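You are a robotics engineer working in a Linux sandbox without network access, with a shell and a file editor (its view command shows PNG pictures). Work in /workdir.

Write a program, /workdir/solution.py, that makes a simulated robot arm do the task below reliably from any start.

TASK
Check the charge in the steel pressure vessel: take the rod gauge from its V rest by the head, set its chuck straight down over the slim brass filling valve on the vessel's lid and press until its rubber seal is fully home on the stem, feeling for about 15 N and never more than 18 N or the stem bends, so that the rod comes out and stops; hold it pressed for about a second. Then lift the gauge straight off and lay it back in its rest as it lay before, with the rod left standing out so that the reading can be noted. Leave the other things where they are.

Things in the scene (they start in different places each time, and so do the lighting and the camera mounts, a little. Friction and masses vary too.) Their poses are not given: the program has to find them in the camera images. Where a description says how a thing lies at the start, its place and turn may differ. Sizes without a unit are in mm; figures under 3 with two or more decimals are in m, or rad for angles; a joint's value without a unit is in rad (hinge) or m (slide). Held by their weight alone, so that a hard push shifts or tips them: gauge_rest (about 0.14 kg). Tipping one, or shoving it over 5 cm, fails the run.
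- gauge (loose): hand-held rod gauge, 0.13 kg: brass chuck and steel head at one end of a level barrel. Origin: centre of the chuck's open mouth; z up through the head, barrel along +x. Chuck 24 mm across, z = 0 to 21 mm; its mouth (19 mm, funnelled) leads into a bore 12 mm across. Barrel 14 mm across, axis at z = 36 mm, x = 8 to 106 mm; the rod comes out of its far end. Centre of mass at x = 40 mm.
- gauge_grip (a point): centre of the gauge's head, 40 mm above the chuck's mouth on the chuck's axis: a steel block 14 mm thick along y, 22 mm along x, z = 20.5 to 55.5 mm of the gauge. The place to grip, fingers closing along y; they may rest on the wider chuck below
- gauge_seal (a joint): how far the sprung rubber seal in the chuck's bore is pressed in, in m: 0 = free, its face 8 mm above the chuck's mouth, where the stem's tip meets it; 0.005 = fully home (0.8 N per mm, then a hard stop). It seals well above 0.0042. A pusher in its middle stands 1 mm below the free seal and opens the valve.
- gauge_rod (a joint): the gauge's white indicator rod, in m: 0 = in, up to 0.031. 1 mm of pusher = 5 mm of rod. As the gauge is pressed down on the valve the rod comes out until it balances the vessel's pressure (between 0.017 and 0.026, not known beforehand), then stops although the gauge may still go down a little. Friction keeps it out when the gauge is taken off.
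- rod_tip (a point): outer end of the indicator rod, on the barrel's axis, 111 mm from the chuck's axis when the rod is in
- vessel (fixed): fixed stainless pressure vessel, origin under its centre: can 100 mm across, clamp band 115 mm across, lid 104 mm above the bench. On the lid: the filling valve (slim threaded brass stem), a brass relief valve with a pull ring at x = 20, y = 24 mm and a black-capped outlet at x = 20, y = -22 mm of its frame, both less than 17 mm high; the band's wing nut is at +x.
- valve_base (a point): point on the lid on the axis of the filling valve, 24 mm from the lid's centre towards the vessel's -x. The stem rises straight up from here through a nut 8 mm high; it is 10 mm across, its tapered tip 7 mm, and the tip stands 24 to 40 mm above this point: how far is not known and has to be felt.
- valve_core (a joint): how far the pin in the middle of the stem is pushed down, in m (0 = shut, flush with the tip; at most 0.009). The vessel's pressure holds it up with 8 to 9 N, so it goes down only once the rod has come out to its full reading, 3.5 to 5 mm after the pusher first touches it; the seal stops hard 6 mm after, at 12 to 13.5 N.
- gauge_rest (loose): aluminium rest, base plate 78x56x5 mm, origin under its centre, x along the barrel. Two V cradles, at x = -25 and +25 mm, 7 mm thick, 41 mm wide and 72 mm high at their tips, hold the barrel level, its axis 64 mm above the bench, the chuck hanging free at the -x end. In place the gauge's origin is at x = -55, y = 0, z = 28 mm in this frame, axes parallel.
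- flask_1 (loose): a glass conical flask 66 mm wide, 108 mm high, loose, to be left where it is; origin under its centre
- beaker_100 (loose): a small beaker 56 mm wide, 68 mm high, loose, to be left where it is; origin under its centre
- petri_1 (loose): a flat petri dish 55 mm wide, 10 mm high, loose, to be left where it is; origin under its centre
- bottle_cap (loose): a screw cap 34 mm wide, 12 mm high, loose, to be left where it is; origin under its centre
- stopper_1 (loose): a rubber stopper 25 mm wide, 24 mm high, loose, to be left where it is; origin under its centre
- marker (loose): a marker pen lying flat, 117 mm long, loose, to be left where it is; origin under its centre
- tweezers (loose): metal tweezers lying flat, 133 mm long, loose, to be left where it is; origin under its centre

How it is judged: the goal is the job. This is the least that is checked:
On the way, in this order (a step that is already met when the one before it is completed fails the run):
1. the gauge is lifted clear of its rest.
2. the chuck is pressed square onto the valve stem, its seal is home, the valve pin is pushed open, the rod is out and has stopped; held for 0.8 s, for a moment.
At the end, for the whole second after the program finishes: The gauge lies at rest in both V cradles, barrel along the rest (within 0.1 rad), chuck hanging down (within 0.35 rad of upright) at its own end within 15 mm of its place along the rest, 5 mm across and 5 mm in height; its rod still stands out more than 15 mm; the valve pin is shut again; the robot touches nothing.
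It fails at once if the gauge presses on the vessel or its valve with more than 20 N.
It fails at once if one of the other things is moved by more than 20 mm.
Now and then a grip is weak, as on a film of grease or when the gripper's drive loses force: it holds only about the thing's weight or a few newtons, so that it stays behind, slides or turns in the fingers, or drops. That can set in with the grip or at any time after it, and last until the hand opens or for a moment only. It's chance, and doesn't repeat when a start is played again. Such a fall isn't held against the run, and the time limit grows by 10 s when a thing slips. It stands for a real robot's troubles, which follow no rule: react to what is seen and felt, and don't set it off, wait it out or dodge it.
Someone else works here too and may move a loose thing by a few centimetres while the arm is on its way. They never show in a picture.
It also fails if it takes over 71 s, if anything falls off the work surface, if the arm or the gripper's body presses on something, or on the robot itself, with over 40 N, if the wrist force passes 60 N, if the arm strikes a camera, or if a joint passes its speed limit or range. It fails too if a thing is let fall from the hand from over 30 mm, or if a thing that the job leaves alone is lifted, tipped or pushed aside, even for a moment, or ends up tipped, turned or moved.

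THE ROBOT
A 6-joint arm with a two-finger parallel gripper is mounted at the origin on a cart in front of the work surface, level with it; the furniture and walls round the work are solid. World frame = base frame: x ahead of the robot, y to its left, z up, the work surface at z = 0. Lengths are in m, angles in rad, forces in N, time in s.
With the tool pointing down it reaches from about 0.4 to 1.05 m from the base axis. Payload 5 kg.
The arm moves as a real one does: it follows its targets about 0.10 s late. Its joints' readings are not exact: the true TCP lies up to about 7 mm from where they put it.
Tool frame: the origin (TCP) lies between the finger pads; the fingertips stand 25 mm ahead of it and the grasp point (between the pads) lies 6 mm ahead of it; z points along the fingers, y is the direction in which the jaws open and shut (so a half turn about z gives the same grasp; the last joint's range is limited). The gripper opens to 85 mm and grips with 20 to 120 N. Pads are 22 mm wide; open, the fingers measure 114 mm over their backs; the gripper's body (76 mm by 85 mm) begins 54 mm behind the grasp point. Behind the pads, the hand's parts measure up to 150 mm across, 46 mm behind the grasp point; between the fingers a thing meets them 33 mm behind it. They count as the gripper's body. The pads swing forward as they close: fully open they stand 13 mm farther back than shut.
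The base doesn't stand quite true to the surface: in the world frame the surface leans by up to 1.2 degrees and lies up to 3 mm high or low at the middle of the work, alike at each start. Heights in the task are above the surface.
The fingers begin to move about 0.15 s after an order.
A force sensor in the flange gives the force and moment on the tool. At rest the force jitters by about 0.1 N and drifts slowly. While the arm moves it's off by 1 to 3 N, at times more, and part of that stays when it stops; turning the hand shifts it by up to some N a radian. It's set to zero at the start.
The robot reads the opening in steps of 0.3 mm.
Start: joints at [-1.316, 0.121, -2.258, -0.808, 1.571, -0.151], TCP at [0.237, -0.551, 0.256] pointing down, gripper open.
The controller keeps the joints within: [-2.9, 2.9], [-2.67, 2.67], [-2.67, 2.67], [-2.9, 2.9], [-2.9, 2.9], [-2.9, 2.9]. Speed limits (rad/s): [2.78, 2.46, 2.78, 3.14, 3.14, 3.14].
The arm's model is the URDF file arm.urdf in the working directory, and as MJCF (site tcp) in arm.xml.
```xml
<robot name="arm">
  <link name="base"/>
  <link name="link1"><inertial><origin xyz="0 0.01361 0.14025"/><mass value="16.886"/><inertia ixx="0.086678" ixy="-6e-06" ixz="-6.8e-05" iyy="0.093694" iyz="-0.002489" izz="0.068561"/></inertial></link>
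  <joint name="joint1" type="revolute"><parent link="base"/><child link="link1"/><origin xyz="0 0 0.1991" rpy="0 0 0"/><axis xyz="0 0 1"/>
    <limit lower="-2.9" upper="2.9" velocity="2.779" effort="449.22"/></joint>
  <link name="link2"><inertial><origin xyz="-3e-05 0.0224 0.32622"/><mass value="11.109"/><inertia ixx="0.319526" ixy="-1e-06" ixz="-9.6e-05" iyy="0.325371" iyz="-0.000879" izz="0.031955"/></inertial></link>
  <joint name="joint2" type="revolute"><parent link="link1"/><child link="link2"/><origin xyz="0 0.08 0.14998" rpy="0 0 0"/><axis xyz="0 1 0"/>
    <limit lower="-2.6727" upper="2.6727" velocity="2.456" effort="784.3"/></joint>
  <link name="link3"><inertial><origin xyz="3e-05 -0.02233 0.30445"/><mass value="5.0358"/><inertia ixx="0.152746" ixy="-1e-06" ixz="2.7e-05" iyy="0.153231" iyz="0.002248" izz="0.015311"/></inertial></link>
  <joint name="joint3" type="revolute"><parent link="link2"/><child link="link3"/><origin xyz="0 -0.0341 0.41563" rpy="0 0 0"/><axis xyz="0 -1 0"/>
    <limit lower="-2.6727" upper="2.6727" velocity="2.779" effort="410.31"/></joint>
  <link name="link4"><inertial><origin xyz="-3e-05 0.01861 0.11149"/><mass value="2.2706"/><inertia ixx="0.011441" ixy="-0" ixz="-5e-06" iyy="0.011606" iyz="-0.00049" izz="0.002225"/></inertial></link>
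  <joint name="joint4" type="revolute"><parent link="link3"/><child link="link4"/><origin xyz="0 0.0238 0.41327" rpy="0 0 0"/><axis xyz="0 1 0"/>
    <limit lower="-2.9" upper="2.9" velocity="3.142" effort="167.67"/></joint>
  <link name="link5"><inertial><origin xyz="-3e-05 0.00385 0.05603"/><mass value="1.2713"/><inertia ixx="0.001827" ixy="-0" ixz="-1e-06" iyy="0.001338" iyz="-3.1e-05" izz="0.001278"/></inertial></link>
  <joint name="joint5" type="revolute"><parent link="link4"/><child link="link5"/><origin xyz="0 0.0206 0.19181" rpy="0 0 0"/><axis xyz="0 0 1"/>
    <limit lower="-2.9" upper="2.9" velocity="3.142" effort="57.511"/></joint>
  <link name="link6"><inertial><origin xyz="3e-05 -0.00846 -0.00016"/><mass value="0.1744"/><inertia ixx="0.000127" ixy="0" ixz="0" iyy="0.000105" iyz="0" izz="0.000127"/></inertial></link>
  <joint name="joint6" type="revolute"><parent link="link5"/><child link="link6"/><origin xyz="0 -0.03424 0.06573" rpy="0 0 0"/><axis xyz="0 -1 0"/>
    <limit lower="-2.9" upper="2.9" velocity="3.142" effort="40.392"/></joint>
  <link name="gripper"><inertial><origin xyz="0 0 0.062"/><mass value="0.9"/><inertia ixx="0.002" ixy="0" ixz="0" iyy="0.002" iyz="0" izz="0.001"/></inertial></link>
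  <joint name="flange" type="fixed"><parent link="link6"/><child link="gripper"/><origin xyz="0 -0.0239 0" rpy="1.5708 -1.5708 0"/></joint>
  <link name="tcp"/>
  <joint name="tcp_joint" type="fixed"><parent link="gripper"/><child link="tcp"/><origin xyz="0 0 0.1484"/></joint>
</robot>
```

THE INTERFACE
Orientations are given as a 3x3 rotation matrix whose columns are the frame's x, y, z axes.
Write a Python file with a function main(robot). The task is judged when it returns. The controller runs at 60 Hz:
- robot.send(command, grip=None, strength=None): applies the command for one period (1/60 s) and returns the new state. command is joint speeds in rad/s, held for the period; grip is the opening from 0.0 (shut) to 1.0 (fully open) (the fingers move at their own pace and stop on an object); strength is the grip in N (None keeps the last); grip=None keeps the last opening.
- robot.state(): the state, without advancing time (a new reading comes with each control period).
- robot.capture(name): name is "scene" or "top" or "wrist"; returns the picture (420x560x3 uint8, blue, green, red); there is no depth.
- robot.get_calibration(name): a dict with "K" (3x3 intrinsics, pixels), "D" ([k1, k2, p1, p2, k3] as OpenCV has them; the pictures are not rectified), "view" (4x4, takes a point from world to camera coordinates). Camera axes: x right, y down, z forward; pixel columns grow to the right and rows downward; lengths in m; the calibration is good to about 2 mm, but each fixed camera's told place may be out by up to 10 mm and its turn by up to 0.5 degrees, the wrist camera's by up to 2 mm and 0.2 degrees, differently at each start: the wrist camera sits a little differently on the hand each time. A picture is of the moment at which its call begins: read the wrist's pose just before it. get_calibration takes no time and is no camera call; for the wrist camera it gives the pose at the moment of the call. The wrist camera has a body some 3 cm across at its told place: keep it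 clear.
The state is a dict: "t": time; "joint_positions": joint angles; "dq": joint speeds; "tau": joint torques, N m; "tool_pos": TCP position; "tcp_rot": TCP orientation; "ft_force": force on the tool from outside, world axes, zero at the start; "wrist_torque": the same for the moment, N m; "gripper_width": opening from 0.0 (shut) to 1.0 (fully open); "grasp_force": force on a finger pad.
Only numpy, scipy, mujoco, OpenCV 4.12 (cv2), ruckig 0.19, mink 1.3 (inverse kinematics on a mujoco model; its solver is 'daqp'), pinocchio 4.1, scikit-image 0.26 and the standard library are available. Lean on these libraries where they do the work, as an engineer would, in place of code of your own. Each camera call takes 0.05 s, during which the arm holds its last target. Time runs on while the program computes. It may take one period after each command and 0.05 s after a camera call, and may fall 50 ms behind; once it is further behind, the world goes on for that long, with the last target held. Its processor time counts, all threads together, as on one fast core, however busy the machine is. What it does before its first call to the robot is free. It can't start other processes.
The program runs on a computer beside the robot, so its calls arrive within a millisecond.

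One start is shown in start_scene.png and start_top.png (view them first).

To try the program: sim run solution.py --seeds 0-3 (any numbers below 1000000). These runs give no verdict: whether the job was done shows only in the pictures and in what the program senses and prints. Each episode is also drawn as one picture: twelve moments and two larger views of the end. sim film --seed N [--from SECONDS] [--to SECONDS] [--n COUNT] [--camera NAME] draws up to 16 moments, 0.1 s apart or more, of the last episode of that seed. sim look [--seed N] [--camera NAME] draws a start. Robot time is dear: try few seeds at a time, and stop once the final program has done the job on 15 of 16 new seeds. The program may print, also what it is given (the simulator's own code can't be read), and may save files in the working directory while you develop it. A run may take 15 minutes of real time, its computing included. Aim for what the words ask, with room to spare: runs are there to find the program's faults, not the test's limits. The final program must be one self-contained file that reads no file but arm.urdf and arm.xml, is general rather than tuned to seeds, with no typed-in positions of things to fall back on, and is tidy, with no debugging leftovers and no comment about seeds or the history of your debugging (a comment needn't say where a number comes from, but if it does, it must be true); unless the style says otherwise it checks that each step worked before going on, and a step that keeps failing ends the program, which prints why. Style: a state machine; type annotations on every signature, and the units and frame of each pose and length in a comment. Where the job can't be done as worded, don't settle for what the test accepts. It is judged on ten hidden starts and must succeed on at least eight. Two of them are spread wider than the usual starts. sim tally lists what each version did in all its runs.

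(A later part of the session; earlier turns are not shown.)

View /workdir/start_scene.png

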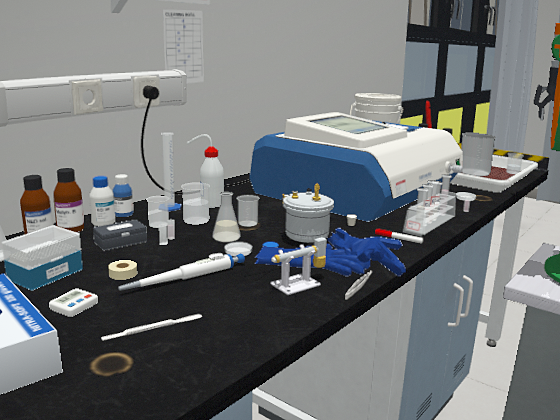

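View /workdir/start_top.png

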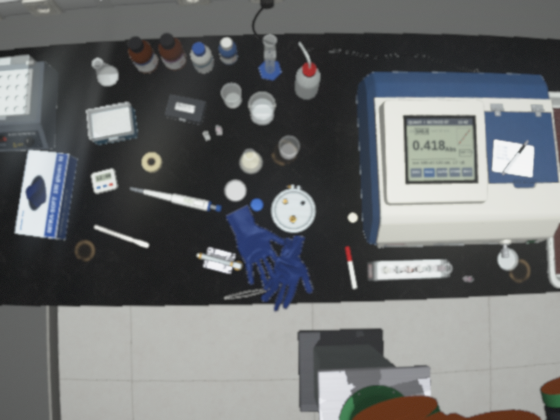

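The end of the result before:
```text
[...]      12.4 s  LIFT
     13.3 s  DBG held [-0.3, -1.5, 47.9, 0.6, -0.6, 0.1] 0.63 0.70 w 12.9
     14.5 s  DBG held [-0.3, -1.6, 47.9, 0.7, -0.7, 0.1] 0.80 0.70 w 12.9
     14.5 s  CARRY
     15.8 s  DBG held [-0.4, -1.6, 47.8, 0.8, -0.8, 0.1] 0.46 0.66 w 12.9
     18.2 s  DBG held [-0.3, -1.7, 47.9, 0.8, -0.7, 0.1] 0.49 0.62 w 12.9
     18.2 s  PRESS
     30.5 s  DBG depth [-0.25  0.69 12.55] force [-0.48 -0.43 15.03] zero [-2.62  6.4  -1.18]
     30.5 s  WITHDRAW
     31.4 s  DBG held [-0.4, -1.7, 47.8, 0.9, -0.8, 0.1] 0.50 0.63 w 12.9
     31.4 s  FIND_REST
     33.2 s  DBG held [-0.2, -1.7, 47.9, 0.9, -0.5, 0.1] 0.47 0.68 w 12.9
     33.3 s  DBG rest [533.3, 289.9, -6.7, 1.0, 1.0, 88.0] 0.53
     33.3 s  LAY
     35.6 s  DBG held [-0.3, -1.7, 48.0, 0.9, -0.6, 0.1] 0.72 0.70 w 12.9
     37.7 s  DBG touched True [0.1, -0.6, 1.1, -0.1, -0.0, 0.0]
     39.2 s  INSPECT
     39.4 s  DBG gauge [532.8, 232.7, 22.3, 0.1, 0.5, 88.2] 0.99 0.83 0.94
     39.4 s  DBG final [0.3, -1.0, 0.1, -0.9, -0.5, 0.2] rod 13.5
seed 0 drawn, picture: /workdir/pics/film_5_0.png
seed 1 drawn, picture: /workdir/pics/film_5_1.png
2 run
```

```bash
cd /workdir; cat > dev/lg.py <<'E'
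import sys,pickle,numpy as np
np.set_printoptions(precision=2,suppress=True,linewidth=220,floatmode='fixed')
sh,log=pickle.load(open(f'dev/runs/{sys.argv[1]}.pkl','rb')); a,b,n=float(sys.argv[2]),float(sys.argv[3]),int(sys.argv[4])
L=[l for l in log if a<=l[1]['t']<=b]
for i in range(0,len(L),n):
    T,s=L[i]; print(f"{s['t']:.2f}",T[:3,3]*1e3,(s['tool_pos']-T[:3,3])*1e3,'F',s['ft_force'],'M',s['tcp_rot'].T@s['wrist_torque']*10,f"w {s['gripper_width']*85:.1f} g {s['grasp_force']:.0f}")
E
cat > dev/sh.py <<'E'
import sys,pickle,numpy as np,cv2
sh,log=pickle.load(open(f'dev/runs/{sys.argv[1]}.pkl','rb')); a,b=(float(sys.argv[2]),float(sys.argv[3])) if len(sys.argv)>2 else (0,999)
ims=[cv2.putText(s['im'].copy(),f"{s['st']['t']:.1f}",(5,20),0,.7,(0,255,0),2) for s in sh if a<=s['st']['t']<=b]
k=min(4,len(ims)); ims+=[ims[0]*0]*(-len(ims)%k)
cv2.imwrite('m.png',np.vstack([np.hstack(ims[i:i+k]) for i in range(0,len(ims),k)]))
E
python dev/lg.py 7796 9.4 31.5 10; python dev/sh.py 7796
```

View /workdir/m.png

View /workdir/pics/film_5_0.png

```text
9.41 [497.31 297.18 121.42] [1.20 0.35 2.97] F [ -3.50 -10.45   0.27] M [ 1.84 -3.34 -1.08] w 27.9 g 0
9.62 [497.32 297.19 120.65] [1.02 0.31 2.95] F [ -2.78 -10.53   0.27] M [ 2.06 -3.37 -1.00] w 27.9 g 0
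9.79 [497.41 297.21 115.64] [0.68 0.18 4.96] F [ -3.55 -10.49   0.32] M [ 1.99 -3.44 -1.11] w 27.9 g 0
9.96 [497.58 297.27 105.25] [0.79 0.30 8.05] F [ -3.64 -10.81   0.39] M [ 2.05 -3.49 -1.05] w 27.9 g 0
10.12 [497.80 297.35  92.10] [0.20 0.14 7.72] F [-2.65 -9.68 -0.21] M [ 1.74 -3.20 -0.90] w 27.9 g 0
10.29 [497.99 297.41  80.23] [-0.35 -0.12  5.14] F [ -3.10 -11.07   0.48] M [ 1.80 -3.28 -0.99] w 27.9 g 0
10.46 [498.11 297.45  73.24] [-0.26 -0.10  2.14] F [ -3.01 -10.26  -0.06] M [ 1.68 -3.16 -0.91] w 27.9 g 0
10.62 [498.14 297.46  71.35] [0.17 0.08 0.40] F [ -3.18 -10.55   0.54] M [ 1.81 -3.20 -0.98] w 27.9 g 0
10.79 [498.14 297.46  71.31] [0.49 0.24 0.65] F [ -3.44 -10.66   0.46] M [ 1.78 -3.24 -0.98] w 27.9 g 0
10.96 [498.14 297.46  71.31] [0.57 0.28 0.78] F [ -3.25 -10.50   0.38] M [ 1.94 -3.13 -0.95] w 27.9 g 0
11.12 [498.14 297.46  71.31] [0.55 0.25 0.76] F [ -3.14 -10.53   0.45] M [ 1.79 -3.26 -1.00] w 27.9 g 0
11.29 [498.14 297.46  71.31] [0.55 0.23 0.76] F [ -3.39 -10.50   0.32] M [ 1.92 -3.26 -1.00] w 27.9 g 0
11.46 [498.14 297.46  71.31] [0.53 0.21 0.72] F [ -2.88 -10.51   0.72] M [ 1.83 -3.19 -0.96] w 27.9 g 0
11.62 [498.14 297.46  71.31] [0.57 0.26 0.77] F [ -3.39 -10.43   0.78] M [ 1.87 -3.24 -1.00] w 27.9 g 0
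11.79 [498.14 297.46  71.31] [0.49 0.23 0.63] F [ -2.95 -10.46  -0.03] M [ 1.74 -3.32 -0.92] w 27.9 g 0
11.96 [498.14 297.46  71.31] [0.39 0.19 0.41] F [ -2.90 -10.49   0.40] M [ 1.78 -3.18 -0.96] w 27.9 g 0
12.18 [498.14 297.46  71.31] [0.35 0.15 0.34] F [ -3.05 -10.73   0.43] M [ 1.81 -3.24 -1.03] w 27.9 g 0
12.34 [498.14 297.46  71.31] [0.45 0.21 0.45] F [ -3.93 -10.94   2.45] M [ 3.76 -2.93 -1.40] w 12.9 g 79
12.56 [498.14 297.46  71.31] [0.54 0.24 0.48] F [ -3.74 -10.62   1.19] M [ 2.82 -3.14 -1.25] w 12.9 g 79
12.72 [498.14 297.46  72.34] [ 0.54  0.26 -0.51] F [ -3.75 -10.30   1.29] M [ 2.85 -3.14 -1.33] w 12.9 g 79
12.89 [498.14 297.46  76.13] [ 0.42  0.22 -3.31] F [ -3.45 -10.78  -1.55] M [ 1.77 -3.86 -0.91] w 12.9 g 79
13.06 [498.14 297.46  79.04] [ 1.53  0.65 -0.15] F [ -2.92 -10.53  -1.42] M [ 1.69 -3.85 -0.98] w 12.9 g 79
13.22 [498.14 297.46  79.31] [1.43 0.59 2.33] F [ -3.34 -10.81  -1.38] M [ 1.68 -3.75 -0.98] w 12.9 g 79
13.44 [498.14 297.46  79.37] [0.56 0.26 0.51] F [ -3.73 -10.06  -1.29] M [ 1.94 -3.71 -0.99] w 12.9 g 79
13.61 [498.14 297.46  83.55] [-0.05 -0.01 -4.29] F [ -3.10 -10.22  -1.34] M [ 1.67 -3.73 -0.98] w 12.9 g 79
13.78 [498.14 297.46 101.55] [ -1.59  -0.61 -16.29] F [ -3.27 -10.74  -1.91] M [ 1.67 -3.81 -0.95] w 12.9 g 79
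13.94 [498.14 297.46 133.45] [ -1.58  -0.59 -23.45] F [ -4.53 -10.57  -2.35] M [ 1.83 -3.79 -0.99] w 12.9 g 79
14.11 [498.14 297.46 168.95] [ -0.60  -0.24 -21.06] F [ -2.88 -10.17  -0.57] M [ 1.55 -3.74 -0.96] w 12.9 g 79
14.28 [498.14 297.46 196.51] [ -0.82  -0.29 -12.38] F [ -3.19 -11.27  -1.46] M [ 1.81 -3.78 -1.04] w 12.9 g 79
14.44 [498.14 297.46 208.49] [0.52 0.21 0.17] F [ -3.07 -10.25  -1.84] M [ 1.82 -3.89 -1.02] w 12.9 g 79
14.61 [498.14 297.46 210.00] [0.38 0.15 2.42] F [ -3.02 -10.87  -0.89] M [ 1.69 -3.85 -0.99] w 12.9 g 79
14.82 [498.39 295.55 210.00] [-1.22  1.54 -3.03] F [ -3.03 -10.27  -1.21] M [ 1.70 -3.76 -0.98] w 12.9 g 79
14.99 [500.09 282.49 210.00] [-0.68 10.67 -0.74] F [-3.49 -9.33 -1.23] M [ 1.65 -3.03 -0.92] w 12.9 g 79
15.16 [503.66 255.12 210.00] [-1.64 17.81  0.36] F [-4.25 -8.89 -1.64] M [ 1.68 -3.24 -1.00] w 12.9 g 79
15.32 [507.85 222.95 210.00] [-2.38 17.86  0.44] F [-4.33 -9.66 -2.28] M [ 1.83 -3.66 -0.96] w 12.9 g 79
15.49 [511.17 197.45 210.00] [-1.47 11.91  0.85] F [ -3.74 -10.70  -0.71] M [ 1.93 -4.06 -1.07] w 12.9 g 78
15.66 [512.55 186.85 210.00] [-0.08  2.85  0.88] F [ -1.92 -11.11  -2.13] M [ 1.78 -4.37 -0.92] w 12.9 g 78
15.88 [512.70 185.74 210.00] [0.63 0.04 0.80] F [-3.18 -9.96 -1.20] M [ 1.83 -3.71 -0.94] w 12.9 g 78
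16.04 [512.70 185.73 208.97] [0.65 0.46 1.93] F [ -3.16 -10.21  -1.38] M [ 1.83 -3.68 -0.98] w 12.9 g 78
16.21 [512.71 185.73 203.43] [0.86 0.60 5.71] F [ -3.28 -10.61  -1.21] M [ 1.84 -3.88 -1.00] w 12.9 g 78
16.38 [512.73 185.73 193.72] [0.57 0.72 7.24] F [ -3.79 -11.27  -0.95] M [ 1.96 -3.93 -1.00] w 12.9 g 78
16.54 [512.74 185.72 184.13] [-0.29  0.46  4.36] F [ -3.46 -10.31  -1.25] M [ 1.79 -3.92 -0.94] w 12.9 g 78
16.71 [512.75 185.72 178.84] [-0.46  0.05  0.67] F [-3.30 -9.87 -1.17] M [ 1.94 -3.90 -1.01] w 12.9 g 78
16.88 [512.75 185.72 177.94] [ 0.02  0.06 -0.37] F [ -3.02 -10.38  -1.20] M [ 1.94 -4.06 -1.00] w 12.9 g 78
17.04 [512.75 185.72 177.94] [0.52 0.10 0.74] F [ -3.54 -10.99  -0.81] M [ 1.91 -4.01 -0.96] w 12.9 g 78
17.21 [512.75 185.72 177.94] [0.62 0.14 1.07] F [ -3.00 -10.51  -1.45] M [ 1.84 -4.03 -1.05] w 12.9 g 78
17.38 [512.75 185.72 177.94] [0.63 0.16 1.10] F [ -3.08 -10.68  -1.31] M [ 1.87 -4.05 -1.02] w 12.9 g 78
17.54 [512.75 185.72 177.94] [0.61 0.15 1.06] F [ -3.07 -10.62  -0.85] M [ 1.84 -4.01 -1.03] w 12.9 g 78
17.71 [512.75 185.72 177.94] [0.56 0.13 0.80] F [ -3.68 -10.78  -1.49] M [ 1.97 -4.04 -0.96] w 12.9 g 78
17.88 [512.75 185.72 177.94] [0.42 0.11 0.50] F [ -3.34 -10.42  -1.50] M [ 1.95 -3.93 -0.98] w 12.9 g 78
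18.04 [512.75 185.72 177.94] [0.42 0.09 0.49] F [ -3.35 -10.36  -1.39] M [ 1.95 -3.90 -1.00] w 12.9 g 78
18.21 [512.75 185.72 177.94] [0.30 0.06 0.37] F [ -3.79 -10.35  -1.60] M [ 1.91 -3.99 -0.94] w 12.9 g 78
18.43 [512.75 185.72 177.92] [0.25 0.10 0.37] F [ -3.33 -10.37  -1.16] M [ 1.89 -3.91 -1.01] w 12.9 g 78
18.59 [512.74 185.72 176.92] [0.41 0.10 1.39] F [ -3.57 -10.37  -1.00] M [ 1.92 -3.99 -1.00] w 12.9 g 78
18.76 [512.69 185.72 174.08] [0.71 0.14 2.83] F [ -3.54 -10.34  -0.93] M [ 2.04 -3.98 -1.04] w 12.9 g 78
18.93 [512.64 185.73 171.21] [ 0.40 -0.25  1.63] F [ -2.75 -10.71  -1.03] M [ 1.87 -4.08 -1.00] w 12.9 g 78
19.09 [512.63 185.73 170.15] [ 0.12 -0.37 -0.27] F [ -3.07 -11.03  -1.42] M [ 1.86 -4.08 -1.02] w 12.9 g 78
19.26 [512.63 185.73 170.12] [ 0.21 -0.07 -0.23] F [ -3.18 -10.35  -1.12] M [ 1.81 -3.95 -0.96] w 12.9 g 78
19.43 [512.63 185.73 170.12] [0.31 0.05 0.17] F [ -3.04 -10.41  -1.26] M [ 1.76 -3.94 -1.01] w 12.9 g 78
19.59 [512.63 185.73 170.12] [0.37 0.07 0.41] F [ -3.06 -10.41  -1.31] M [ 1.86 -3.93 -0.96] w 12.9 g 78
19.76 [512.62 185.72 169.62] [0.49 0.10 1.09] F [ -2.99 -10.39  -1.59] M [ 1.86 -3.93 -1.03] w 12.9 g 78
19.93 [512.60 185.72 168.99] [0.83 0.21 1.85] F [ -3.03 -10.58  -1.11] M [ 1.94 -3.93 -0.97] w 12.9 g 78
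20.09 [512.59 185.71 168.37] [0.55 0.13 1.10] F [ -2.84 -10.31  -1.20] M [ 1.86 -3.93 -1.00] w 12.9 g 78
20.26 [512.58 185.71 167.75] [0.35 0.05 0.67] F [ -2.92 -10.16  -1.00] M [ 1.88 -3.85 -0.93] w 12.9 g 78
20.43 [512.57 185.70 167.14] [0.45 0.13 0.86] F [ -3.04 -10.68  -1.41] M [ 1.83 -3.91 -1.01] w 12.9 g 78
20.59 [512.55 185.69 166.52] [0.41 0.11 0.84] F [ -2.36 -10.62  -1.11] M [ 1.80 -3.93 -0.98] w 12.9 g 78
20.76 [512.54 185.69 165.90] [0.41 0.10 0.80] F [ -2.62 -10.45  -1.19] M [ 1.80 -3.81 -0.97] w 12.9 g 78
20.93 [512.53 185.68 165.31] [0.50 0.13 0.87] F [ -3.61 -10.45   2.79] M [ 2.64 -3.86 -1.03] w 12.9 g 79
21.09 [512.52 185.68 164.90] [0.66 0.17 0.97] F [ -3.34 -10.67   5.31] M [ 2.91 -3.79 -0.99] w 12.9 g 79
21.26 [512.52 185.68 164.55] [0.72 0.18 0.99] F [ -3.70 -10.81   5.68] M [ 3.50 -4.05 -0.97] w 12.9 g 79
21.43 [512.49 185.67 164.22] [0.75 0.17 0.98] F [ -3.87 -10.45   5.98] M [ 4.10 -3.99 -1.00] w 12.9 g 79
21.59 [512.48 185.67 163.90] [0.66 0.17 0.94] F [ -3.51 -10.78   6.01] M [ 2.88 -4.11 -0.95] w 12.9 g 79
21.76 [512.47 185.66 163.59] [0.70 0.17 0.97] F [ -4.00 -10.36   6.74] M [ 3.63 -4.05 -0.89] w 12.9 g 79
21.93 [512.46 185.66 163.29] [0.73 0.19 1.00] F [ -4.09 -10.51   7.22] M [ 3.98 -4.15 -0.97] w 12.9 g 80
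22.09 [512.43 185.65 163.03] [0.76 0.20 1.00] F [ -4.17 -10.55   7.73] M [ 4.22 -4.02 -0.87] w 12.9 g 80
22.26 [512.40 185.65 162.77] [0.79 0.19 1.02] F [ -4.15 -10.58   7.79] M [ 4.28 -4.00 -1.00] w 12.9 g 80
22.43 [512.36 185.64 162.53] [0.79 0.20 1.04] F [ -3.84 -10.45   8.48] M [ 4.29 -4.08 -0.91] w 12.9 g 80
22.59 [512.34 185.64 162.30] [0.81 0.21 1.03] F [ -4.12 -10.57   8.89] M [ 4.30 -4.04 -1.02] w 12.9 g 80
22.76 [512.30 185.63 162.09] [0.88 0.21 1.08] F [ -4.60 -10.42   8.95] M [ 4.20 -4.04 -0.95] w 12.9 g 80
22.93 [512.26 185.63 161.89] [0.89 0.20 1.12] F [ -3.81 -10.31   9.31] M [ 3.98 -4.03 -0.88] w 12.9 g 80
23.09 [512.24 185.63 161.70] [0.91 0.22 1.12] F [ -3.92 -10.65   9.35] M [ 4.07 -4.03 -1.03] w 12.9 g 80
23.26 [512.21 185.62 161.52] [0.93 0.20 1.12] F [ -4.11 -10.64   9.60] M [ 4.10 -3.94 -0.98] w 12.9 g 80
23.43 [512.18 185.62 161.35] [0.95 0.21 1.16] F [ -3.72 -10.64   9.86] M [ 3.99 -3.90 -0.99] w 12.9 g 80
23.59 [512.16 185.62 161.19] [0.95 0.22 1.17] F [ -3.68 -10.63  10.21] M [ 3.85 -3.96 -1.06] w 12.9 g 80
23.76 [512.13 185.61 161.04] [1.00 0.23 1.21] F [ -3.85 -10.67  10.24] M [ 3.88 -3.96 -0.96] w 12.9 g 80
23.93 [512.11 185.61 160.90] [1.00 0.22 1.20] F [ -3.90 -10.81  10.17] M [ 3.76 -3.92 -1.06] w 12.9 g 80
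24.09 [512.09 185.60 160.77] [1.01 0.24 1.23] F [ -3.88 -10.59  10.48] M [ 3.74 -4.00 -0.99] w 12.9 g 80
24.26 [512.08 185.60 160.64] [1.00 0.21 1.21] F [ -3.73 -10.73  10.39] M [ 3.60 -4.02 -1.05] w 12.9 g 80
24.43 [512.06 185.59 160.51] [1.04 0.24 1.24] F [ -3.79 -10.75  11.17] M [ 3.76 -3.97 -1.02] w 12.9 g 80
24.59 [512.04 185.59 160.39] [1.07 0.25 1.28] F [ -3.76 -10.67  11.57] M [ 3.72 -3.94 -1.07] w 12.9 g 80
24.76 [512.03 185.58 160.29] [1.07 0.25 1.27] F [ -4.31 -10.43  11.19] M [ 3.70 -3.85 -1.05] w 12.9 g 80
24.93 [512.01 185.58 160.19] [1.12 0.25 1.32] F [ -4.04 -10.42  11.41] M [ 3.55 -3.93 -1.02] w 12.9 g 80
25.09 [511.99 185.58 160.09] [1.09 0.25 1.30] F [ -3.87 -10.45  11.22] M [ 3.48 -3.88 -0.97] w 12.9 g 80
25.26 [511.97 185.57 160.00] [1.11 0.28 1.32] F [ -3.91 -10.52  11.41] M [ 3.48 -3.90 -1.08] w 12.9 g 80
25.43 [511.96 185.57 159.91] [1.15 0.25 1.34] F [ -3.99 -10.59  11.39] M [ 3.44 -3.86 -0.99] w 12.9 g 80
25.59 [511.95 185.57 159.82] [1.13 0.28 1.33] F [ -3.67 -10.52  12.16] M [ 3.31 -3.82 -0.94] w 12.9 g 80
25.76 [511.94 185.57 159.75] [1.11 0.24 1.29] F [ -3.77 -10.45  12.01] M [ 3.26 -3.92 -1.05] w 12.9 g 80
25.93 [511.93 185.57 159.68] [1.13 0.28 1.30] F [ -3.75 -10.78  12.34] M [ 3.28 -3.88 -0.95] w 12.9 g 80
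26.09 [511.92 185.56 159.61] [1.13 0.26 1.33] F [ -3.78 -10.82  12.14] M [ 3.14 -3.98 -0.97] w 12.9 g 80
26.26 [511.91 185.56 159.54] [1.16 0.25 1.36] F [ -3.64 -10.61  12.22] M [ 3.09 -3.85 -1.02] w 12.9 g 80
26.43 [511.91 185.56 159.48] [1.14 0.29 1.33] F [ -3.80 -10.83  11.98] M [ 3.17 -3.86 -1.00] w 12.9 g 80
26.59 [511.90 185.56 159.42] [1.15 0.24 1.35] F [ -3.94 -10.93  12.39] M [ 3.01 -3.81 -0.96] w 12.9 g 80
26.76 [511.90 185.56 159.36] [1.16 0.25 1.34] F [ -3.75 -10.99  12.16] M [ 3.15 -3.92 -1.00] w 12.9 g 80
26.93 [511.89 185.55 159.30] [1.19 0.29 1.40] F [ -4.11 -10.59  12.51] M [ 3.21 -3.94 -1.07] w 12.9 g 80
27.09 [511.87 185.55 159.24] [1.17 0.28 1.34] F [ -3.68 -10.77  12.47] M [ 2.94 -4.06 -0.97] w 12.9 g 80
27.26 [511.87 185.54 159.18] [1.19 0.28 1.36] F [ -3.55 -10.57  12.23] M [ 2.91 -3.91 -1.04] w 12.9 g 80
27.43 [511.86 185.54 159.13] [1.21 0.25 1.38] F [ -3.47 -10.54  12.37] M [ 2.79 -3.93 -0.96] w 12.9 g 80
27.59 [511.86 185.54 159.08] [1.19 0.28 1.39] F [ -3.58 -10.56  12.66] M [ 2.98 -4.05 -1.06] w 12.9 g 80
27.76 [511.86 185.54 159.03] [1.20 0.29 1.39] F [ -3.69 -10.42  12.54] M [ 3.01 -3.88 -1.03] w 12.9 g 80
27.93 [511.86 185.54 158.98] [1.22 0.25 1.39] F [ -3.93 -10.87  12.79] M [ 3.05 -3.92 -0.99] w 12.9 g 80
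28.09 [511.85 185.54 158.93] [1.22 0.28 1.39] F [ -3.68 -10.58  12.47] M [ 2.97 -3.91 -1.05] w 12.9 g 80
28.26 [511.85 185.54 158.89] [1.24 0.29 1.42] F [ -3.88 -10.30  12.41] M [ 3.00 -3.90 -1.05] w 12.9 g 80
28.43 [511.84 185.54 158.85] [1.22 0.30 1.40] F [ -3.76 -10.69  12.79] M [ 2.92 -3.91 -0.98] w 12.9 g 80
28.59 [511.84 185.53 158.81] [1.19 0.30 1.38] F [ -3.73 -10.71  12.72] M [ 2.91 -3.91 -1.01] w 12.9 g 80
28.76 [511.83 185.53 158.77] [1.25 0.28 1.42] F [ -3.69 -10.60  13.02] M [ 3.02 -3.92 -1.04] w 12.9 g 80
28.93 [511.83 185.53 158.74] [1.22 0.29 1.41] F [ -3.65 -10.84  13.05] M [ 2.91 -3.93 -0.96] w 12.9 g 80
29.09 [511.83 185.53 158.70] [1.20 0.31 1.39] F [ -3.80 -10.65  12.71] M [ 2.93 -3.92 -1.01] w 12.9 g 80
29.26 [511.83 185.53 158.67] [1.26 0.28 1.43] F [ -3.85 -10.31  12.74] M [ 2.92 -3.89 -1.03] w 12.9 g 80
29.43 [511.83 185.53 158.63] [1.19 0.31 1.37] F [ -3.70 -10.46  13.05] M [ 2.92 -3.98 -0.95] w 12.9 g 80
29.59 [511.82 185.53 158.60] [1.22 0.29 1.42] F [ -3.87 -10.60  13.07] M [ 3.02 -3.87 -1.00] w 12.9 g 80
29.76 [511.82 185.53 158.57] [1.24 0.29 1.43] F [ -3.64 -10.37  13.26] M [ 2.93 -3.84 -0.95] w 12.9 g 80
29.93 [511.82 185.53 158.72] [1.21 0.28 1.21] F [ -3.55 -10.61  12.82] M [ 2.75 -3.99 -0.96] w 12.9 g 80
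30.09 [511.88 185.56 161.66] [ 0.97  0.22 -1.74] F [ -0.33 -10.95  11.54] M [-3.43 -5.77 -0.98] w 12.9 g 80
30.26 [512.02 185.62 168.63] [-0.47 -0.22 -6.17] F [  3.01 -11.85  -3.65] M [ -9.81 -11.05  -0.89] w 12.9 g 78
30.43 [512.15 185.68 175.55] [-1.51 -0.53 -5.73] F [ -2.87 -10.58  -2.29] M [ 1.74 -4.02 -1.03] w 12.9 g 79
30.59 [512.21 185.71 178.40] [ 0.15 -0.26 -0.15] F [ -2.73 -10.50  -1.48] M [ 1.88 -3.76 -1.02] w 12.9 g 79
30.81 [512.21 185.71 178.67] [ 0.48 -0.04  0.60] F [ -3.65 -10.32  -1.11] M [ 1.94 -3.87 -0.93] w 12.9 g 79
30.98 [512.21 185.71 183.75] [-0.51 -0.08 -5.60] F [ -3.61 -10.74  -1.27] M [ 1.82 -3.98 -0.96] w 12.9 g 79
31.14 [512.21 185.71 196.89] [ -1.26  -0.22 -11.58] F [ -3.49 -10.31  -1.92] M [ 1.82 -3.99 -1.02] w 12.9 g 79
31.31 [512.21 185.71 207.89] [ 1.18  0.23 -2.68] F [-2.58 -9.61 -2.06] M [ 1.74 -3.87 -0.93] w 12.9 g 79
31.48 [512.21 185.71 210.00] [2.16 0.42 5.21] F [ -3.10 -10.32  -0.84] M [ 1.86 -3.97 -0.99] w 12.9 g 79
```

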